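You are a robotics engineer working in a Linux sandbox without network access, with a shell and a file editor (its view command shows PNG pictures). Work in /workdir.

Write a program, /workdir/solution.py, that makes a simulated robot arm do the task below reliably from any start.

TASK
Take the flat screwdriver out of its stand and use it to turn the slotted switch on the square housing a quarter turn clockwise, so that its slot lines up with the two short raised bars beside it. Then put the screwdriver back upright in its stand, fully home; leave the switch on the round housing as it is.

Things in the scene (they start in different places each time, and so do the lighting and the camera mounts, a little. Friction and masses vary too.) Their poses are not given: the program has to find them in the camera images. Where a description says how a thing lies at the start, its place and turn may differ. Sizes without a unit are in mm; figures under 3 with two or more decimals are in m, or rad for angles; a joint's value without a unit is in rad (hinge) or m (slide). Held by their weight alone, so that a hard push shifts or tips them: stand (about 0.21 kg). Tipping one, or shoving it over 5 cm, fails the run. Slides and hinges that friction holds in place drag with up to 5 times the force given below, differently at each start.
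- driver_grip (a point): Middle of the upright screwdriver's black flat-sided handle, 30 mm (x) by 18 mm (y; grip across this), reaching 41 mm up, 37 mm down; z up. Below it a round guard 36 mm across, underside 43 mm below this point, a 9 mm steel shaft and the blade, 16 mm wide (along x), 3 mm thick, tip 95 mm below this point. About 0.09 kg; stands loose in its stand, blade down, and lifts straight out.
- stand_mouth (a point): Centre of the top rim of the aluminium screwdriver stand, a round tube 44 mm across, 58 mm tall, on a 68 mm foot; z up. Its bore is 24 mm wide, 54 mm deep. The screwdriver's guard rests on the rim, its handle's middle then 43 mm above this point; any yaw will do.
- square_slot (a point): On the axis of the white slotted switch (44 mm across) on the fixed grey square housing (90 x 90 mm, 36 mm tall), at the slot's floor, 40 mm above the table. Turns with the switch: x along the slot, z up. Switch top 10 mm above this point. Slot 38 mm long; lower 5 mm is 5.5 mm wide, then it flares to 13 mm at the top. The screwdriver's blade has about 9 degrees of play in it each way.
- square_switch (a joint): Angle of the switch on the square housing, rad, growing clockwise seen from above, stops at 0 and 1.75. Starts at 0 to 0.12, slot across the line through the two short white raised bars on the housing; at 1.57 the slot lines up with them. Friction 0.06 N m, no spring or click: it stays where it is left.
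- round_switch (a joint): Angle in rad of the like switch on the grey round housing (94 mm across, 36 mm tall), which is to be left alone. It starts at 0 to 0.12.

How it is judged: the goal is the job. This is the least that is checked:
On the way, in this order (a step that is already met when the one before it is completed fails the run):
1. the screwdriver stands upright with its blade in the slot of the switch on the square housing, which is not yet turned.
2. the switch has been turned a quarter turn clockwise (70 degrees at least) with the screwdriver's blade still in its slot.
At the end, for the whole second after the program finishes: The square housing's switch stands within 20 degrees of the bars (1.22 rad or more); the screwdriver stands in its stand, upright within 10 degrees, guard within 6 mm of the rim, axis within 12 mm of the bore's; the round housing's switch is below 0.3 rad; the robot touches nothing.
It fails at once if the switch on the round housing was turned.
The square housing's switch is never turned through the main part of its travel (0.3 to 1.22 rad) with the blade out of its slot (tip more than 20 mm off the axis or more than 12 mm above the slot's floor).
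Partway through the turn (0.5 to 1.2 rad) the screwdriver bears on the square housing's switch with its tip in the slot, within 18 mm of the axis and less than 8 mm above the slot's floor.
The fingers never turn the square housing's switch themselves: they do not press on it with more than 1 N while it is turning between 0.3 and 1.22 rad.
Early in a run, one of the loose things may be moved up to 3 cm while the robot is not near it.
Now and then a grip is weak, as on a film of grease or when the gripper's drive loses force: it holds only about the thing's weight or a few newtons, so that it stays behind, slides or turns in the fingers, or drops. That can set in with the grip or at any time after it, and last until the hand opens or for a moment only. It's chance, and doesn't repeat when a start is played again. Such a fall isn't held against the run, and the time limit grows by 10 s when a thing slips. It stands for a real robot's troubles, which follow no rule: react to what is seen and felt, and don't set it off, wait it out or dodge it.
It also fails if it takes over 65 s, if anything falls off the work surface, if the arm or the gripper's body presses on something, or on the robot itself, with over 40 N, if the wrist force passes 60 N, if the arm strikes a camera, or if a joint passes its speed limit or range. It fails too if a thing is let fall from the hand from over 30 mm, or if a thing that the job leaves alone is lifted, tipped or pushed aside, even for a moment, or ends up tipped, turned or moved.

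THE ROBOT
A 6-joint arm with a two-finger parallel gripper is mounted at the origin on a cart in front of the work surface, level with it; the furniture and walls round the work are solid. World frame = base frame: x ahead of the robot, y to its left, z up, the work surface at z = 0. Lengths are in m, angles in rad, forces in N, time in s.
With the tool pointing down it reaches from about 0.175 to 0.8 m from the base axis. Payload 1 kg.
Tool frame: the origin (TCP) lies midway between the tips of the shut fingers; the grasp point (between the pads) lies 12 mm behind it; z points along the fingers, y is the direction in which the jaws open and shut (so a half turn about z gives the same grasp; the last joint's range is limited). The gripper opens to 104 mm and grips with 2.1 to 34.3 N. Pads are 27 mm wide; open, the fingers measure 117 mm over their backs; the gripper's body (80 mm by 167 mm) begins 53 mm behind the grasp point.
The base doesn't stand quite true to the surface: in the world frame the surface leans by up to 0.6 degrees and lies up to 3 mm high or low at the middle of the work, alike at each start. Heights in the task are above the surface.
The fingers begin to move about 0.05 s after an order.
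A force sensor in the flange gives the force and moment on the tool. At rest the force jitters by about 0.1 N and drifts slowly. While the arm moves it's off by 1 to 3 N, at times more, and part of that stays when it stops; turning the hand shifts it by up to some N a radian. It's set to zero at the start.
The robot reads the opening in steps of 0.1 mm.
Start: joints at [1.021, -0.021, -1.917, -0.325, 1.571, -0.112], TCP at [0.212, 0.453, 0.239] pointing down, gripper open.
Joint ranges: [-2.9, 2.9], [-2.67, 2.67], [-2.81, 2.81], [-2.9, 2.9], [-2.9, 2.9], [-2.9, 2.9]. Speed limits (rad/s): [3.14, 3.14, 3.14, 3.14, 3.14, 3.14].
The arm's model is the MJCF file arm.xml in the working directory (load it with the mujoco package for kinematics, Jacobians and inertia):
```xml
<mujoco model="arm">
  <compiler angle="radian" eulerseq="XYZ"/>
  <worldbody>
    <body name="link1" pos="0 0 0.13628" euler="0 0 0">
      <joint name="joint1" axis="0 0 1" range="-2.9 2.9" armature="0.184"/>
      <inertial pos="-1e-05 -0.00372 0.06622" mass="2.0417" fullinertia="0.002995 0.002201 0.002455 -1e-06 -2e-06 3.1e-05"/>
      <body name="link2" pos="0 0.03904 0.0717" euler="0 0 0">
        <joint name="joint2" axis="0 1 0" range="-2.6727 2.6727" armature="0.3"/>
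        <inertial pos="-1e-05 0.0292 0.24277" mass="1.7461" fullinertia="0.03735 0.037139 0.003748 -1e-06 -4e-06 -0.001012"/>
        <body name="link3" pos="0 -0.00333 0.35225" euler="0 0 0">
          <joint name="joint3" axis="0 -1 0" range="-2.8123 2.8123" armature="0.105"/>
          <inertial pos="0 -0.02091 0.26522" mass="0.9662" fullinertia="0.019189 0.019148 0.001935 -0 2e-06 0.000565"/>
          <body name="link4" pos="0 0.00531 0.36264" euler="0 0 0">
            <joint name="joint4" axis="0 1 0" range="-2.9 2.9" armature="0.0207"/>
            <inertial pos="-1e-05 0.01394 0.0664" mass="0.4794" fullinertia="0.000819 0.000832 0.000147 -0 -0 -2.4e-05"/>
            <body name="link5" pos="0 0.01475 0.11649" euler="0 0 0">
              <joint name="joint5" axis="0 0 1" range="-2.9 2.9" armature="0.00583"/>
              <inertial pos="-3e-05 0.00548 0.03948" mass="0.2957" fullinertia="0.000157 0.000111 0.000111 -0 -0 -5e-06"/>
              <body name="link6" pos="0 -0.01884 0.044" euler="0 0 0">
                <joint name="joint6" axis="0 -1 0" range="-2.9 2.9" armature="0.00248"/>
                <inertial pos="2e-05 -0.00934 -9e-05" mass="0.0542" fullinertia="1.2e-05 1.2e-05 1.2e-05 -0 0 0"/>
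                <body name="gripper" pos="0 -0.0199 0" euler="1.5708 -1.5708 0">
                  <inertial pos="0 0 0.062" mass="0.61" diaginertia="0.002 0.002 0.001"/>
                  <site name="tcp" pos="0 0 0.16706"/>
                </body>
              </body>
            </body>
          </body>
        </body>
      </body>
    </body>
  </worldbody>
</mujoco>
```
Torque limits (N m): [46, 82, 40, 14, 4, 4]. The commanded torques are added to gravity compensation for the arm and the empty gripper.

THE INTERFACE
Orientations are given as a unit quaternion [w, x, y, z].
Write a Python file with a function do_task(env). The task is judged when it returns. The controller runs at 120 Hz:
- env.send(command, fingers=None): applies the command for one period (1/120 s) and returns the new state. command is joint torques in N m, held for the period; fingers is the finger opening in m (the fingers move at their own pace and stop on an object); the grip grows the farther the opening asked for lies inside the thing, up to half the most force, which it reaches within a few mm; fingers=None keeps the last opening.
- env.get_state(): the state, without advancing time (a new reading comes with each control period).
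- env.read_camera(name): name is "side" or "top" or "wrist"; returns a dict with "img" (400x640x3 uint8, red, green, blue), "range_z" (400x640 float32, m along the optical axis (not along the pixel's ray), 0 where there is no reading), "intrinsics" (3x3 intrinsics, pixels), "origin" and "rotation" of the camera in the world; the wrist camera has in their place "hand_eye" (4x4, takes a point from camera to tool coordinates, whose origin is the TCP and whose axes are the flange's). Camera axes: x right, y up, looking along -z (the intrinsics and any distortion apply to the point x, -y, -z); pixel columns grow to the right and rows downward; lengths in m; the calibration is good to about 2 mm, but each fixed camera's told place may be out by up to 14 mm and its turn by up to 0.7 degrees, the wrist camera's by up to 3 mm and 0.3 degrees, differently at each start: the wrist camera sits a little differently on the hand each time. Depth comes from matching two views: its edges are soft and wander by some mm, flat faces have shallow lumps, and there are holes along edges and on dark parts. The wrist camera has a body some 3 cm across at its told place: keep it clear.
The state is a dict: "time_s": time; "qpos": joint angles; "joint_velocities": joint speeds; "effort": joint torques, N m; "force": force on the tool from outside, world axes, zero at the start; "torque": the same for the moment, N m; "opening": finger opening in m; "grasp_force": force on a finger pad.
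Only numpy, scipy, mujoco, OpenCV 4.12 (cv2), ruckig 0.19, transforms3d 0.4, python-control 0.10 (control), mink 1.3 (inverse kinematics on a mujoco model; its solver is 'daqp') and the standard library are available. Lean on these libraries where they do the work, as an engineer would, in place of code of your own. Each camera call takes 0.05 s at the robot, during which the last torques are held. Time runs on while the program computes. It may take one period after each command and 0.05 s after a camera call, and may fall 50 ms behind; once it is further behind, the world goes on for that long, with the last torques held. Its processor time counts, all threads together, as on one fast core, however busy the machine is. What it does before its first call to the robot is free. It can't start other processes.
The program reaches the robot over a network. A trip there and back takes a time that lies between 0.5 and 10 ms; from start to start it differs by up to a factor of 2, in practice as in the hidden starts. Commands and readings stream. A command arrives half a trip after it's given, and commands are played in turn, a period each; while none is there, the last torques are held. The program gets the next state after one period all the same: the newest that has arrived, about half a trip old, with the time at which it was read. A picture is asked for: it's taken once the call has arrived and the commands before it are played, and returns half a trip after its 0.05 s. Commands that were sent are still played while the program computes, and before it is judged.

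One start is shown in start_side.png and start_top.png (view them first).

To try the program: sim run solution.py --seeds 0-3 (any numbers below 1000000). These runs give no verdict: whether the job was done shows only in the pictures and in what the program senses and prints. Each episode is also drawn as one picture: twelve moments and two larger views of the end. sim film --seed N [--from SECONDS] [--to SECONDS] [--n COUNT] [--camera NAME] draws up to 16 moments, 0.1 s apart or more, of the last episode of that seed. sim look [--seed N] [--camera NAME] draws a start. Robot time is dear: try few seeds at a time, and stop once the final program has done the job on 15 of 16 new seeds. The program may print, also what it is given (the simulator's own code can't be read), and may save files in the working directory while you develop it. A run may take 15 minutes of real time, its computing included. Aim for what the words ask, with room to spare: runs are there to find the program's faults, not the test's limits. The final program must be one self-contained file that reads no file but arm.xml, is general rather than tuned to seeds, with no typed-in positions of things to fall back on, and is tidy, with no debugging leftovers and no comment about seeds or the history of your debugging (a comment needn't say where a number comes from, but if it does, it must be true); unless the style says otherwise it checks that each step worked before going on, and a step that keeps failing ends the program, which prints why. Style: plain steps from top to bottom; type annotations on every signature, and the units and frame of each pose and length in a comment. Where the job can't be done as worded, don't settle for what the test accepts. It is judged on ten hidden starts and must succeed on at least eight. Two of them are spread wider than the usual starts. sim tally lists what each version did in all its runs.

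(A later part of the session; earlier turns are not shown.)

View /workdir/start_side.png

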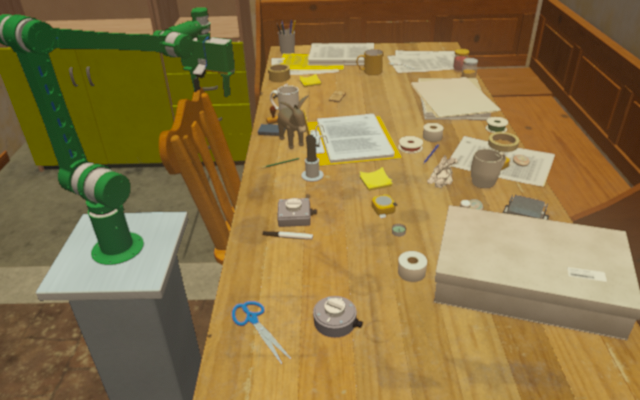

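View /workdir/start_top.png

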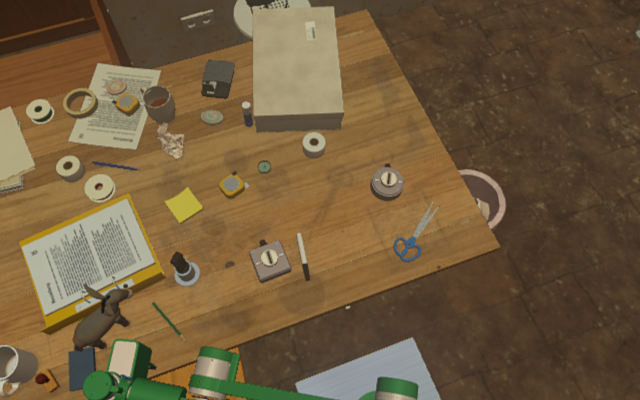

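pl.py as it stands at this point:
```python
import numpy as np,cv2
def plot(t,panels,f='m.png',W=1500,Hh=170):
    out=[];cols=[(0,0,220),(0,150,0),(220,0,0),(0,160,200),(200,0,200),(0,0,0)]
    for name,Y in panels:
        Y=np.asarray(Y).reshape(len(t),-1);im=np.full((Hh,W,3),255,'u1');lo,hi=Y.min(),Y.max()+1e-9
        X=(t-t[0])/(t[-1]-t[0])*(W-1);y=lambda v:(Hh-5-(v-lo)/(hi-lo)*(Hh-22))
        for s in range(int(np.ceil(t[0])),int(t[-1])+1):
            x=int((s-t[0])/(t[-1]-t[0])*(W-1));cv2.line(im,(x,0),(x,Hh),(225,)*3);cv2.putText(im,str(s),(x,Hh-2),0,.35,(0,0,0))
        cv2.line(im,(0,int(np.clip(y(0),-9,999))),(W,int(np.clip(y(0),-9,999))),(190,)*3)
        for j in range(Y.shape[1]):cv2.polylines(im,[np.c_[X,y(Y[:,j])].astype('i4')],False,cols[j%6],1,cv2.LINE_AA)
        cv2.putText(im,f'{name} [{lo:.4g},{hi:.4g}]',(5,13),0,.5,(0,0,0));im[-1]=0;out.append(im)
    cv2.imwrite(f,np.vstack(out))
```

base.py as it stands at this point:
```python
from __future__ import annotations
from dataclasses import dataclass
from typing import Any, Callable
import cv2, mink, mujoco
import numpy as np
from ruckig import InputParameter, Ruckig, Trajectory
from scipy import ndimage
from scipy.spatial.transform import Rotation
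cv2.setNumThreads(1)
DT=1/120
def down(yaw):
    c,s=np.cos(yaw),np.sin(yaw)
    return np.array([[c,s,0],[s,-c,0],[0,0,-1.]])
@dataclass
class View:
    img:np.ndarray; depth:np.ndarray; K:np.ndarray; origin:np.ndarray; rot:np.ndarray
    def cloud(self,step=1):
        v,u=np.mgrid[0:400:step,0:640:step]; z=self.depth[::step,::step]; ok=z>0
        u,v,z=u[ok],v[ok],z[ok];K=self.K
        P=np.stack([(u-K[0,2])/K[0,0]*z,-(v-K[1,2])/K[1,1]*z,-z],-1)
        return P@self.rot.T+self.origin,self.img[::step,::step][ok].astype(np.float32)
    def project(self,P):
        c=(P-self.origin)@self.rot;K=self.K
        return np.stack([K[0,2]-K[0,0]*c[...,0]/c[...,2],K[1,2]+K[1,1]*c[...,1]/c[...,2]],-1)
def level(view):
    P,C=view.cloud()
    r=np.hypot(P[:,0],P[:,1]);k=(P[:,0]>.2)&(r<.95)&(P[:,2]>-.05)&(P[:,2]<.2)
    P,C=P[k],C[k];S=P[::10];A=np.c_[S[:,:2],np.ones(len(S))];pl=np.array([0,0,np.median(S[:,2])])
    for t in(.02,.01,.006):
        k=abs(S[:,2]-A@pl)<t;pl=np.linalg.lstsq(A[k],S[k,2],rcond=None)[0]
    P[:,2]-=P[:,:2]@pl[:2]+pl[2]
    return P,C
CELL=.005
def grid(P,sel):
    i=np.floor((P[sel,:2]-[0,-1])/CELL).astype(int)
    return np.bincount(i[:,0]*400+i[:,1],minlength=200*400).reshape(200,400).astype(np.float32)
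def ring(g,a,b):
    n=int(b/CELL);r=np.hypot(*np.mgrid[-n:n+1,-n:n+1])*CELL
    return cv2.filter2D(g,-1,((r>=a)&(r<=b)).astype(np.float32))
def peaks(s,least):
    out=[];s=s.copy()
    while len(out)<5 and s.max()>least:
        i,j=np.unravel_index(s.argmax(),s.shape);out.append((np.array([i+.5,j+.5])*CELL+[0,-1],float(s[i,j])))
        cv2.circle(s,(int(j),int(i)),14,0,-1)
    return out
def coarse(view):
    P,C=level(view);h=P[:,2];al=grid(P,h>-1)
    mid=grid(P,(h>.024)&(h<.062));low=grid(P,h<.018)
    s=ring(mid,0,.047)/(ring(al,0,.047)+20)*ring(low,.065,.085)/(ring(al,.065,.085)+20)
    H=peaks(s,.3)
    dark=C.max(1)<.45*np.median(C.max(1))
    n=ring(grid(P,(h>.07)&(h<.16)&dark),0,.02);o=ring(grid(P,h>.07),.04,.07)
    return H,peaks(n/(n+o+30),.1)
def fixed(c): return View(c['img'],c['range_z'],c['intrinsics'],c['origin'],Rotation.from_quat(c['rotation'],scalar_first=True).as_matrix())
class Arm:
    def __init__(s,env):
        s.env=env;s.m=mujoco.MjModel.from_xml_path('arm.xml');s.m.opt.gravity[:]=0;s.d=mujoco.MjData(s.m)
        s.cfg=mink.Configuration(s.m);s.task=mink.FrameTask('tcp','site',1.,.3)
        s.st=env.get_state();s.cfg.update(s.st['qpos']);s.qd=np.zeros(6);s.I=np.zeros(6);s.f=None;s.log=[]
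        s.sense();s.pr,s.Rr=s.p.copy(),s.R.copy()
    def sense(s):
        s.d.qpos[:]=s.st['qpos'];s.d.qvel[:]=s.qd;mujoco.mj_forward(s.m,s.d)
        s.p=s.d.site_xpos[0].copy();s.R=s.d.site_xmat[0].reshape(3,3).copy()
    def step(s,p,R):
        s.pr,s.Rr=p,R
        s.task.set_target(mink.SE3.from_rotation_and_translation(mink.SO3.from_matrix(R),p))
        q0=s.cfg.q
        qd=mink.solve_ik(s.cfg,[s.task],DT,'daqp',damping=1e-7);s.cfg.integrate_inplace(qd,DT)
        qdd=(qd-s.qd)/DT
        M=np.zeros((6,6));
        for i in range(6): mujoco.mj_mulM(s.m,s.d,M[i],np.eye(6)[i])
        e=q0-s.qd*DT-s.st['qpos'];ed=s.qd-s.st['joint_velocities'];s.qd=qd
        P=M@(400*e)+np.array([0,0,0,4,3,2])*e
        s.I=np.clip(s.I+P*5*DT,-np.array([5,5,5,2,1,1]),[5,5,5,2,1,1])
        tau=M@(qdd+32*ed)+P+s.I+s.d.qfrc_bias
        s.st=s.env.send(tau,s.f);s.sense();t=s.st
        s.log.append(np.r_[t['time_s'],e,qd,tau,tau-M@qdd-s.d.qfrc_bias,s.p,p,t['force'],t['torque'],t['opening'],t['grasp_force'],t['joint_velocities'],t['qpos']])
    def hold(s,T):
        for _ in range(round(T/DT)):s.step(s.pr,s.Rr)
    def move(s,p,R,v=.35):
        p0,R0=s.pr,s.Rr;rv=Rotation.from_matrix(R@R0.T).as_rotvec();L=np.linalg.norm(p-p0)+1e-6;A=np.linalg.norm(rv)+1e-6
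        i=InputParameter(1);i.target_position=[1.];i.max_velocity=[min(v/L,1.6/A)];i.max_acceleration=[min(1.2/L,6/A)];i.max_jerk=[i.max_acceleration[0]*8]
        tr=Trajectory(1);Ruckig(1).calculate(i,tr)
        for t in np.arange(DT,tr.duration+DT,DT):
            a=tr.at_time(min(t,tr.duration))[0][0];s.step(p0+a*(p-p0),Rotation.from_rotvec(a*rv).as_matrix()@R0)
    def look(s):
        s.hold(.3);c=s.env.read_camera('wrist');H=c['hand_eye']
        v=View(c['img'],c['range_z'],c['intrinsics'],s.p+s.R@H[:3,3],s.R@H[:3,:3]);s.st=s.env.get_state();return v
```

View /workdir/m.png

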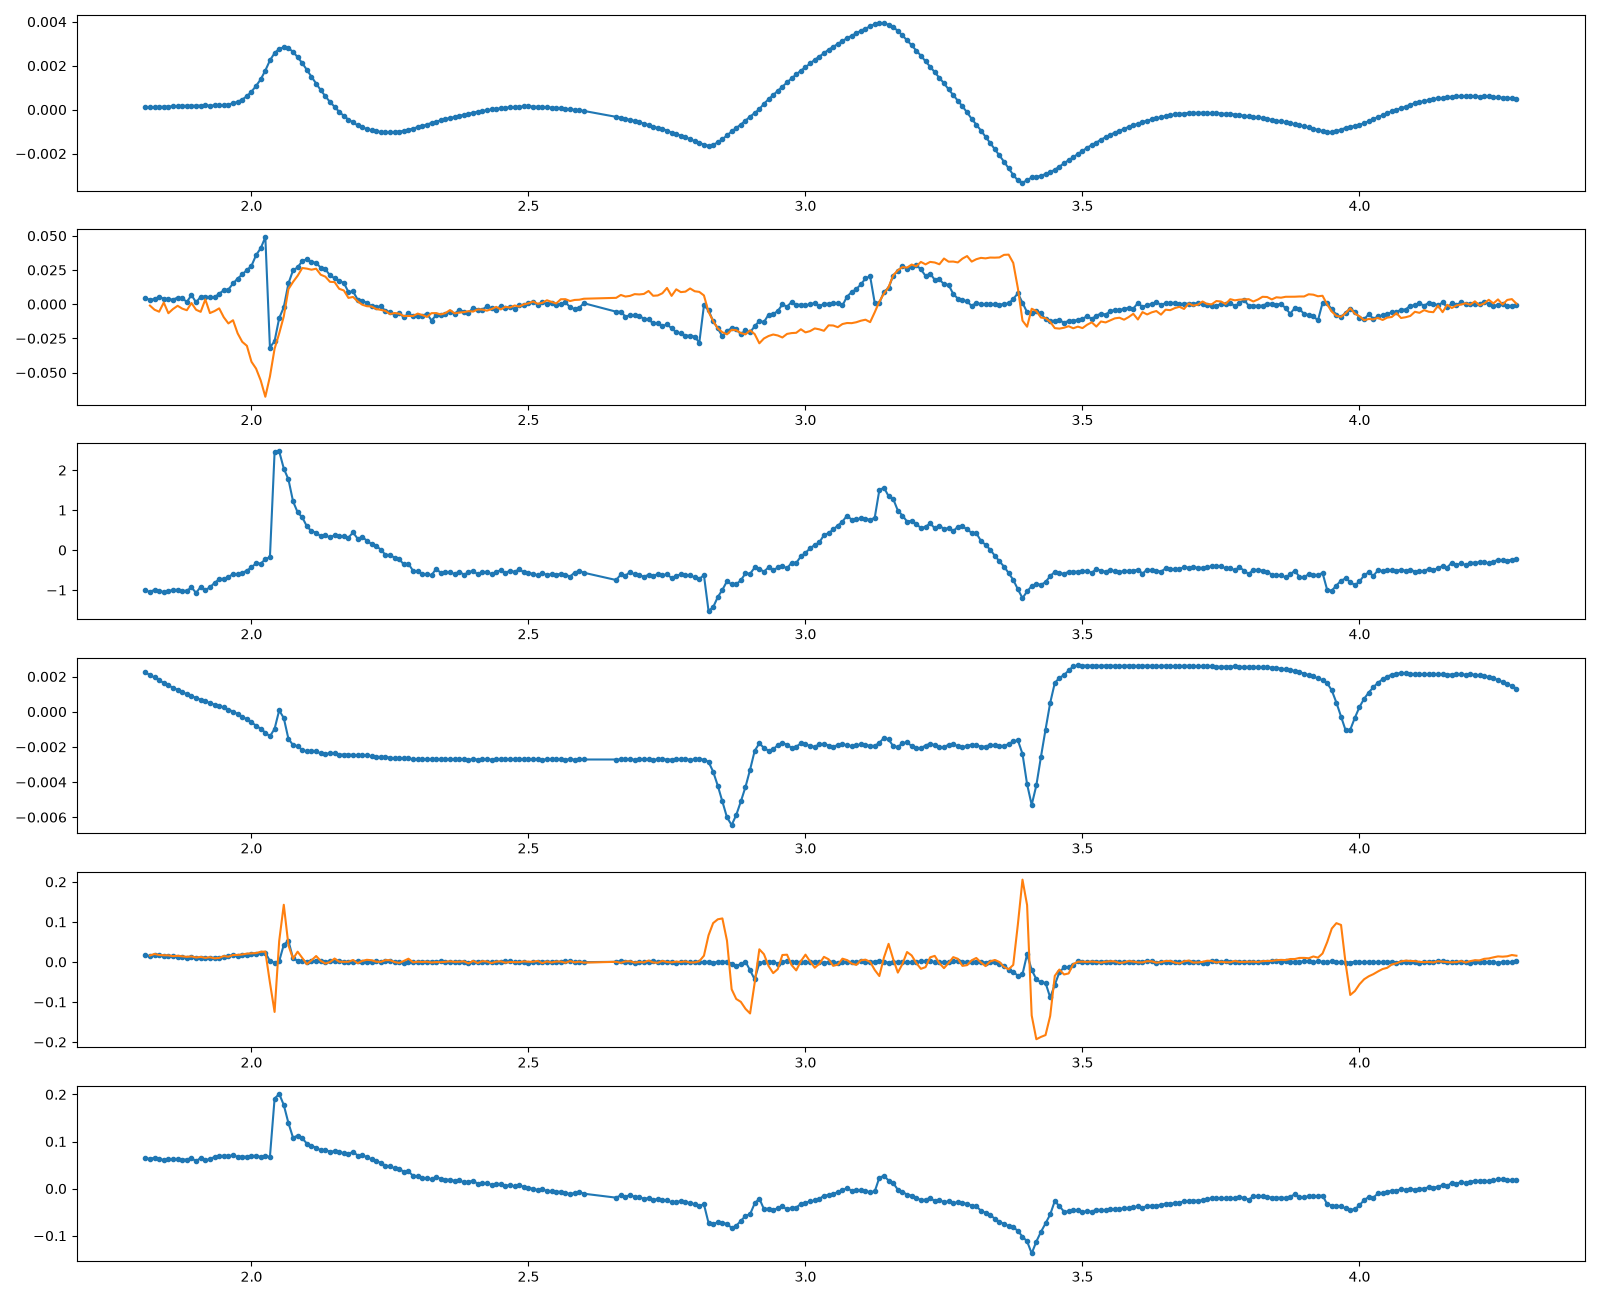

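```bash
cd /workdir; python - <<'E'
s=open('base.py').read()
a=s.index("        M=np.zeros((6,6));");b=s.index("        s.st=s.env.send")
s=s[:a]+'''        ff=np.zeros(6);mujoco.mj_mulM(s.m,s.d,ff,qdd);ff+=s.d.qfrc_bias
        e=q0-s.qd*DT-s.st['qpos'];ed=s.qd-s.st['joint_velocities']
        dt=s.st['time_s']-s.prev['time_s']
        if dt>0: s.lv=(s.st['qpos']-s.prev['qpos'])/dt
        s.prev=s.st
        s.I=np.clip(s.I+KI*e*DT,-IM,IM)
        tau=ff+KP*e+KD*ed+KL*(s.qd2-s.lv)+s.I+FC*np.tanh(qd/.01)+FV*qd;s.qd2=s.qd;s.qd=qd
'''+s[b:]
s=s.replace("tau-M@qdd-s.d.qfrc_bias","tau-ff").replace("s.log=[]","s.log=[];s.prev=s.st;s.lv=np.zeros(6);s.qd2=np.zeros(6)")
s=s.replace("DT=1/120","""DT=1/120
KP=np.array([250,500,250,40,14,8.]);KD=np.array([10,17,6,1.2,.35,.1]);KL=np.array([12,20,7,.5,.1,0]);KI=KP*np.array([2,4,4,4,3,4]);IM=np.array([2,4,3,1,.4,.6])
FC=np.array([.5,1.4,.9,.25,.08,.1]);FV=np.array([.9,1.4,.6,.4,.3,.3])""")
open('base.py','w').write(s)
E
cat > loc.py <<'E'
import re,base
from base import *
np.set_printoptions(precision=2,suppress=True)
class Env:
    def __init__(s,trip):
        x=open('arm.xml').read();fc=[.55,1.7,1.,.3,.1,.12];fv=[.9,1.5,.6,.4,.2,.32]
        def r(m):
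            i=int(m[1])-1;return m[0][:-2]+f' frictionloss="{fc[i]}" damping="{fv[i]}" solreffriction="0.003 1" solimpfriction=".99 .999 .001"/><joint axis="{m[2]}" range="-.0025 .0025" armature=".0005" damping=".01" solreflimit=".004 1"/>'
        s.m=mujoco.MjModel.from_xml_string(re.sub(r'<joint name="joint(\d)" axis="([^"]*)"[^>]*>',r,x));s.m.opt.timestep=DT/8;s.m.opt.integrator=3
        s.d=mujoco.MjData(s.m);s.g=mujoco.MjData(s.m);s.d.qpos[::2]=[1.021,-.021,-1.917,-.325,1.571,-.112];s.n=round(trip/s.m.opt.timestep);s.h=[s.raw()]*40
    def raw(s):return dict(time_s=s.d.time,qpos=s.d.qpos[::2]+s.d.qpos[1::2]+np.random.randn(6)*1e-5,joint_velocities=s.d.qvel[::2]+np.random.randn(6)*1e-3,force=np.zeros(3),torque=np.zeros(3),opening=0,grasp_force=0)
    def get_state(s):return s.h[-1-s.n]
    def send(s,t,f):
        s.g.qpos[:]=s.d.qpos;mujoco.mj_forward(s.m,s.g);s.d.qfrc_applied[::2]=t+s.g.qfrc_bias[::2]
        for _ in range(8):mujoco.mj_step(s.m,s.d);s.h.append(s.raw())
        return s.get_state()
def run(trip):
    a=Arm(Env(trip));a.hold(.2);E=[]
    for p,y in(([.5,.3,.2],0),([.5,.3,.2],1.5),([.5,.3,.1],1.5),([.7,-.3,.15],-.5),([.7,-.3,.12],-.5),([.38,0,.15],0)):
        a.move(np.array(p),down(y));a.hold(.25);n=len(a.log);a.hold(.8);L=np.array(a.log[n:]);E.append(abs(L[:,25:28]-L[:,28:31]).max()*1e3)
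    L=np.array(a.log);print(trip,'settled',np.array(E),'track',abs(L[:,25:28]-L[:,28:31]).max().round(4),'verr',abs(L[30:,39:45]-L[30:,7:13]).max(0))
for k in(1,1.5,2):
    o=[v.copy() for v in(KP,KD,KL,KI)]
    for v in(KP,KD,KL,KI):v*=k
    print(k)
    for t in(.001,.01,.017):run(t)
    for v,w in zip((KP,KD,KL,KI),o):v[:]=w
E
python loc.py
```

```text
1
0.001 settled [2.25 1.85 1.24 3.14 1.98 1.94] track 0.0035 verr [0.11 0.03 0.04 0.11 0.12 0.12]
0.01 settled [2.38 1.2  1.08 3.18 1.47 1.96] track 0.0034 verr [0.1  0.04 0.07 0.09 0.12 0.13]
0.017 settled [   2.63    1.31    2.02 1480.37  992.57  987.52] track 1.4804 verr [155.78 326.   463.62 813.61 470.64 174.04]
1.5
0.001 settled [1.97 1.5  1.41 2.64 1.96 1.62] track 0.0029 verr [0.1  0.03 0.04 0.07 0.12 0.11]
0.01 settled [   1.94    1.35    1.31 1141.64 1609.75 1107.92] track 1.6098 verr [ 420.52  395.46  693.94  988.81 1050.3   249.57]
0.017 settled [1282.89 1241.88 1185.35 1476.94 1605.09 1173.71] track 1.6051 verr [ 485658.63 1062896.76  135059.62 2812731.86  646486.57  724437.38]
2
0.001 settled [1.79 1.38 1.36 2.32 1.93 1.22] track 0.0032 verr [0.11 0.02 0.03 0.06 0.16 0.11]
0.01 settled [1159.63  883.36  983.36  933.36  963.36  933.36] track 1.3225 verr [  3363.03  11716.85   2282.67  35056.28  15434.97 165963.06]
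0.017 settled [1342.33 1320.59 1257.39 1437.02 1436.23 1149.99] track 1.4936 verr [  48803.78  257636.17  536326.74 1099350.89 2336824.52 1200366.06]
WARNING: Nan, Inf or huge value in QACC at DOF 0. The simulation is unstable. Time = 1.8792.

WARNING: Nan, Inf or huge value in QACC at DOF 5. The simulation is unstable. Time = 1.5458.

WARNING: Nan, Inf or huge value in QACC at DOF 1. The simulation is unstable. Time = 1.0292.
```

```bash
cd /workdir; rm -f MUJOCO_LOG.TXT; sed -i '/^for k in(1,1.5,2)/,$d' loc.py; cat >> loc.py <<'E'
for kp,kd,kl,ki in(([250,450,200,30,10,7],[10,14,5,1,.3,.09],[8,10,3,0,0,0],[2,4,4,4,3,4]),
 ([250,450,200,30,10,7],[10,14,5,1,.3,.09],[16,12,3,0,0,0],[.5,4,4,4,1,4]),
 ([350,450,200,30,10,7],[6,14,5,1,.3,.09],[24,12,3,0,0,0],[1,4,4,4,1,4]),
 ([200,450,200,30,10,7],[6,14,5,1,.3,.09],[24,12,3,0,0,0],[1,4,4,4,1,4])):
    KP[:]=kp;KD[:]=kd;KL[:]=kl;KI[:]=KP*ki;print(kp,kd,kl,ki)
    for t in(.001,.01,.017):run(t)
E
python loc.py
```

```text
[250, 450, 200, 30, 10, 7] [10, 14, 5, 1, 0.3, 0.09] [8, 10, 3, 0, 0, 0] [2, 4, 4, 4, 3, 4]
0.001 settled [2.48 1.68 1.77 3.34 2.2  2.42] track 0.0033 verr [0.1  0.03 0.04 0.15 0.16 0.12]
0.01 settled [2.59 1.36 1.89 3.41 2.55 2.48] track 0.0048 verr [0.09 0.05 0.06 0.13 0.14 0.13]
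0.017 settled [2.65 1.33 2.21 3.54 2.52 2.55] track 0.0059 verr [0.1  0.06 0.1  0.17 0.14 0.15]
[250, 450, 200, 30, 10, 7] [10, 14, 5, 1, 0.3, 0.09] [16, 12, 3, 0, 0, 0] [0.5, 4, 4, 4, 1, 4]
0.001 settled [1.31 1.56 1.22 2.   2.01 1.02] track 0.0038 verr [0.12 0.03 0.05 0.15 0.12 0.12]
0.01 settled [1.3  1.44 1.63 2.02 1.48 1.12] track 0.0048 verr [0.11 0.05 0.06 0.13 0.13 0.12]
0.017 settled [1.27 1.41 2.48 1.94 2.24 1.07] track 0.0058 verr [0.11 0.05 0.09 0.16 0.12 0.13]
[350, 450, 200, 30, 10, 7] [6, 14, 5, 1, 0.3, 0.09] [24, 12, 3, 0, 0, 0] [1, 4, 4, 4, 1, 4]
0.001 settled [1.74 0.73 1.26 1.36 1.4  1.2 ] track 0.0034 verr [0.14 0.03 0.04 0.15 0.16 0.11]
0.01 settled [1.8  1.32 1.36 1.96 1.23 4.55] track 0.0049 verr [2.85 0.47 0.32 0.16 6.5  0.57]
0.017 settled [  1.84   1.4    2.19   2.04   1.87 455.41] track 0.4554 verr [ 42.09  15.37  18.29  29.84 155.18   9.72]
[200, 450, 200, 30, 10, 7] [6, 14, 5, 1, 0.3, 0.09] [24, 12, 3, 0, 0, 0] [1, 4, 4, 4, 1, 4]
0.001 settled [1.27 1.59 1.18 1.95 2.22 1.05] track 0.0042 verr [0.14 0.03 0.04 0.15 0.17 0.12]
0.01 settled [1.29 1.44 1.65 2.03 2.35 0.93] track 0.0049 verr [0.15 0.05 0.06 0.13 0.16 0.12]
0.017 settled [1.26 1.24 2.36 1.93 2.67 1.1 ] track 0.0058 verr [0.14 0.05 0.09 0.17 0.16 0.13]
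```

```bash
cd /workdir; sed -i 's/^KP=.*/KP=np.array([250,450,200,30,10,7.]);KD=np.array([9,14,5,1,.3,.09]);KL=np.array([15,12,3,0,0,0]);KI=KP*np.array([.6,4,4,4,1,4]);IM=np.array([2,4,3,1,.4,.6])/' base.py
cat base.py > e1.py; cat >> e1.py <<'E'
import pickle,time
def do_task(env):
    H,D=coarse(fixed(env.read_camera('top')));a=Arm(env);V=[];a.hold(.1)
    a.move(a.pr+[0,0,.03],a.Rr)
    for n,(xy,_),z,zt in (('d',D[0],.14,.18),('h',H[0],.05,.17),('h',H[1],.05,.17)):
        az=np.arctan2(xy[1],xy[0])
        for dy in(-1.5,0,1.5):
            a.move(np.r_[xy,zt],down(az+dy));v=a.look();V.append((n,xy,v.__dict__,a.p,a.R))
    pickle.dump((V,np.array(a.log)),open(f'data/e1_{H[0][0][0]:.3f}.pkl','wb'))
E
sim run e1.py --seeds 1-3;python -c "
from pl import *;import pickle,glob
R=[]
for f in sorted(glob.glob('data/e1_*')):
  V,L=pickle.load(open(f,'rb'));R.append(np.hstack([cv2.resize(v[2]['img'][100:330,170:400,::-1],None,fx=2,fy=2,interpolation=cv2.INTER_CUBIC) for v in (V[0],V[1],V[4],V[7])]))
plot(L[:,0],[('e',L[:,1:7]),('qd',L[:,7:13]),('verr',L[:,39:45]-L[:,7:13]),('perr',L[:,25:28]-L[:,28:31]),('F',L[:,31:34]),('T',L[:,34:37]),('dt',np.r_[0,np.diff(L[:,0])])])
cv2.imwrite('w.png',np.vstack(R))"
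```

View /workdir/m.png

View /workdir/w.png

```text
seed 1: stopped at 7.93 s: joint 4 passed its speed limit (7.93 s)
  peaks (forces smoothed over 0.04 s; joint_speed as a share of its limit): {'wrist_N': 5.01, 'joint_speed': 1.11}
seed 2: stopped at 9.10 s: joint 4 passed its speed limit (9.1 s)
  peaks (forces smoothed over 0.04 s; joint_speed as a share of its limit): {'wrist_N': 4.53, 'joint_speed': 1.14}
seed 3: stopped at 8.48 s: joint 4 passed its speed limit (8.48 s)
  peaks (forces smoothed over 0.04 s; joint_speed as a share of its limit): {'wrist_N': 5.85, 'joint_speed': 1.1}
seed 1 drawn, picture: /workdir/pics/film_12_1.png
seed 2 drawn, picture: /workdir/pics/film_12_2.png
seed 3 drawn, picture: /workdir/pics/film_12_3.png
3 run
Traceback (most recent call last):
  File "<string>", line 6, in <module>
    plot(L[:,0],[('e',L[:,1:7]),('qd',L[:,7:13]),('verr',L[:,39:45]-L[:,7:13]),('perr',L[:,25:28]-L[:,28:31]),('F',L[:,31:34]),('T',L[:,34:37]),('dt',np.r_[0,np.diff(L[:,0])])])
         ^
NameError: name 'L' is not defined
```

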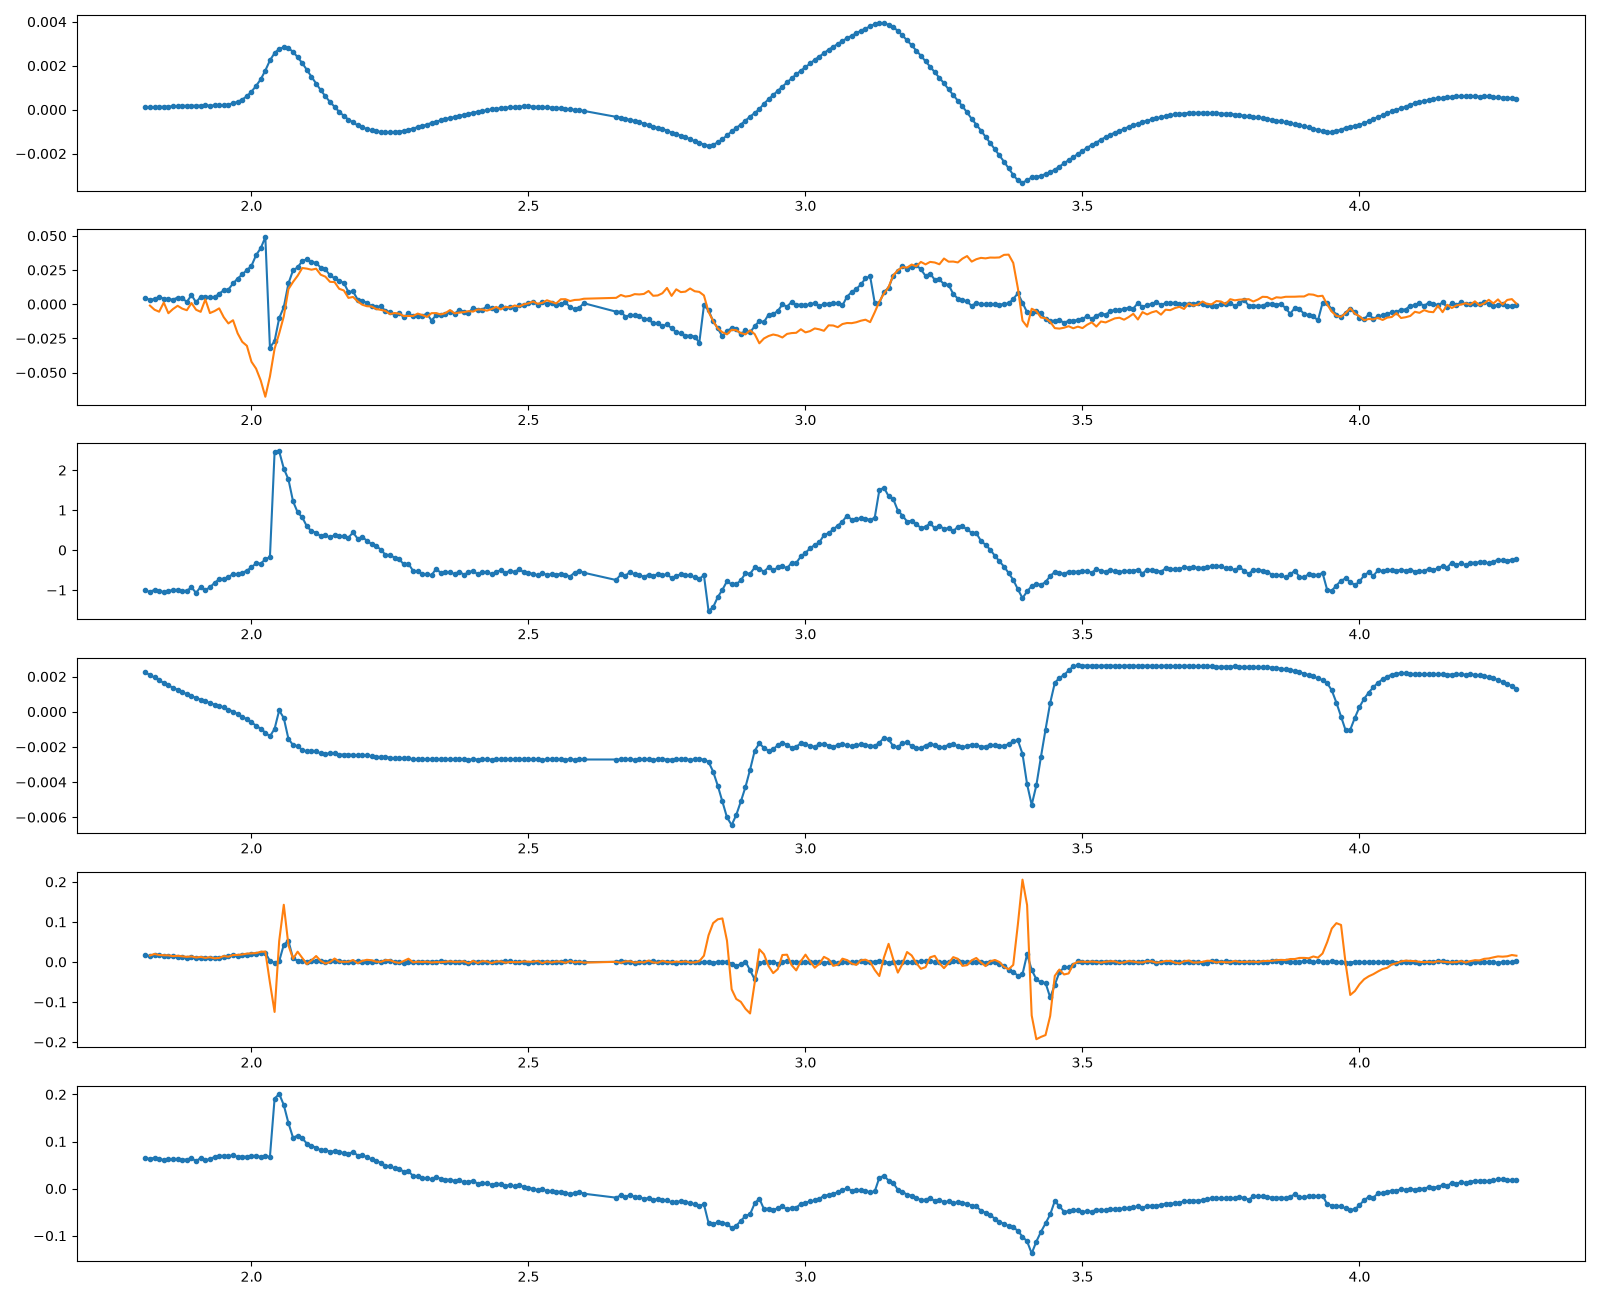

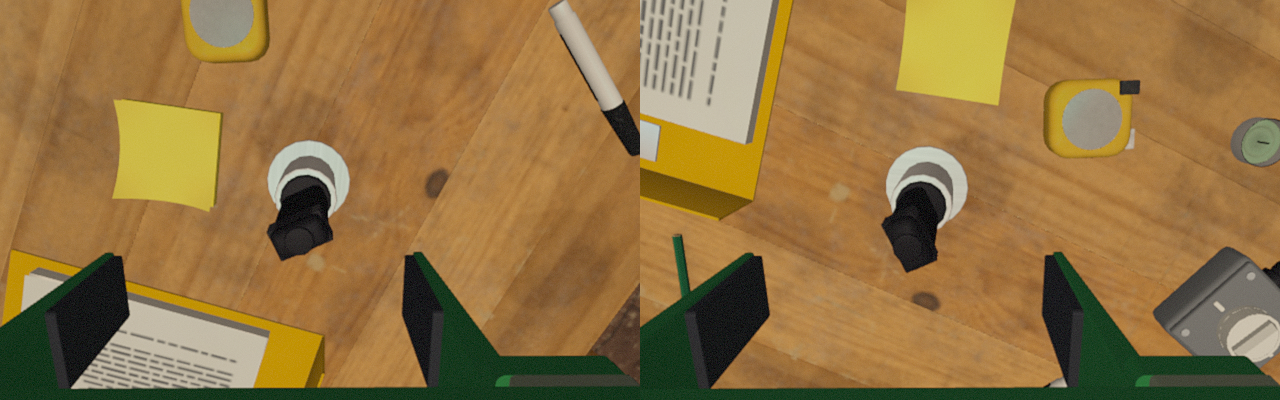

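```bash
cd /workdir; sed -i 's/for dy in(-1.5,0,1.5):/for dy in(-1.5,0,1.5)[::1 if len(V)!=3 else -1]:/' e1.py
sim run e1.py --seeds 1-3;python -c "
from pl import *;import pickle,glob
R=[]
for f in sorted(glob.glob('data/e1_*')):
  V,L=pickle.load(open(f,'rb'));R.append(np.hstack([cv2.resize(v[2]['img'][100:330,170:400,::-1],None,fx=2,fy=2,interpolation=cv2.INTER_CUBIC) for v in (V[0],V[1],V[4],V[7])]))
plot(L[:,0],[('e',L[:,1:7]),('qd',L[:,7:13]),('verr',L[:,39:45]-L[:,7:13]),('perr',L[:,25:28]-L[:,28:31]),('F',L[:,31:34]),('T',L[:,34:37]),('dt',np.r_[0,np.diff(L[:,0])])])
cv2.imwrite('w.png',np.vstack(R))"
```

View /workdir/m.png

View /workdir/w.png

```text
seed 1: ran (18.66 s)
  peaks (forces smoothed over 0.04 s; joint_speed as a share of its limit): {'wrist_N': 1.03, 'joint_speed': 0.54}
seed 2: ran (16.87 s)
  peaks (forces smoothed over 0.04 s; joint_speed as a share of its limit): {'wrist_N': 1.05, 'joint_speed': 0.54}
seed 3: ran (17.8 s)
  peaks (forces smoothed over 0.04 s; joint_speed as a share of its limit): {'wrist_N': 1.02, 'joint_speed': 0.53}
seed 1 drawn, picture: /workdir/pics/film_15_1.png
seed 2 drawn, picture: /workdir/pics/film_15_2.png
seed 3 drawn, picture: /workdir/pics/film_15_3.png
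3 run
```

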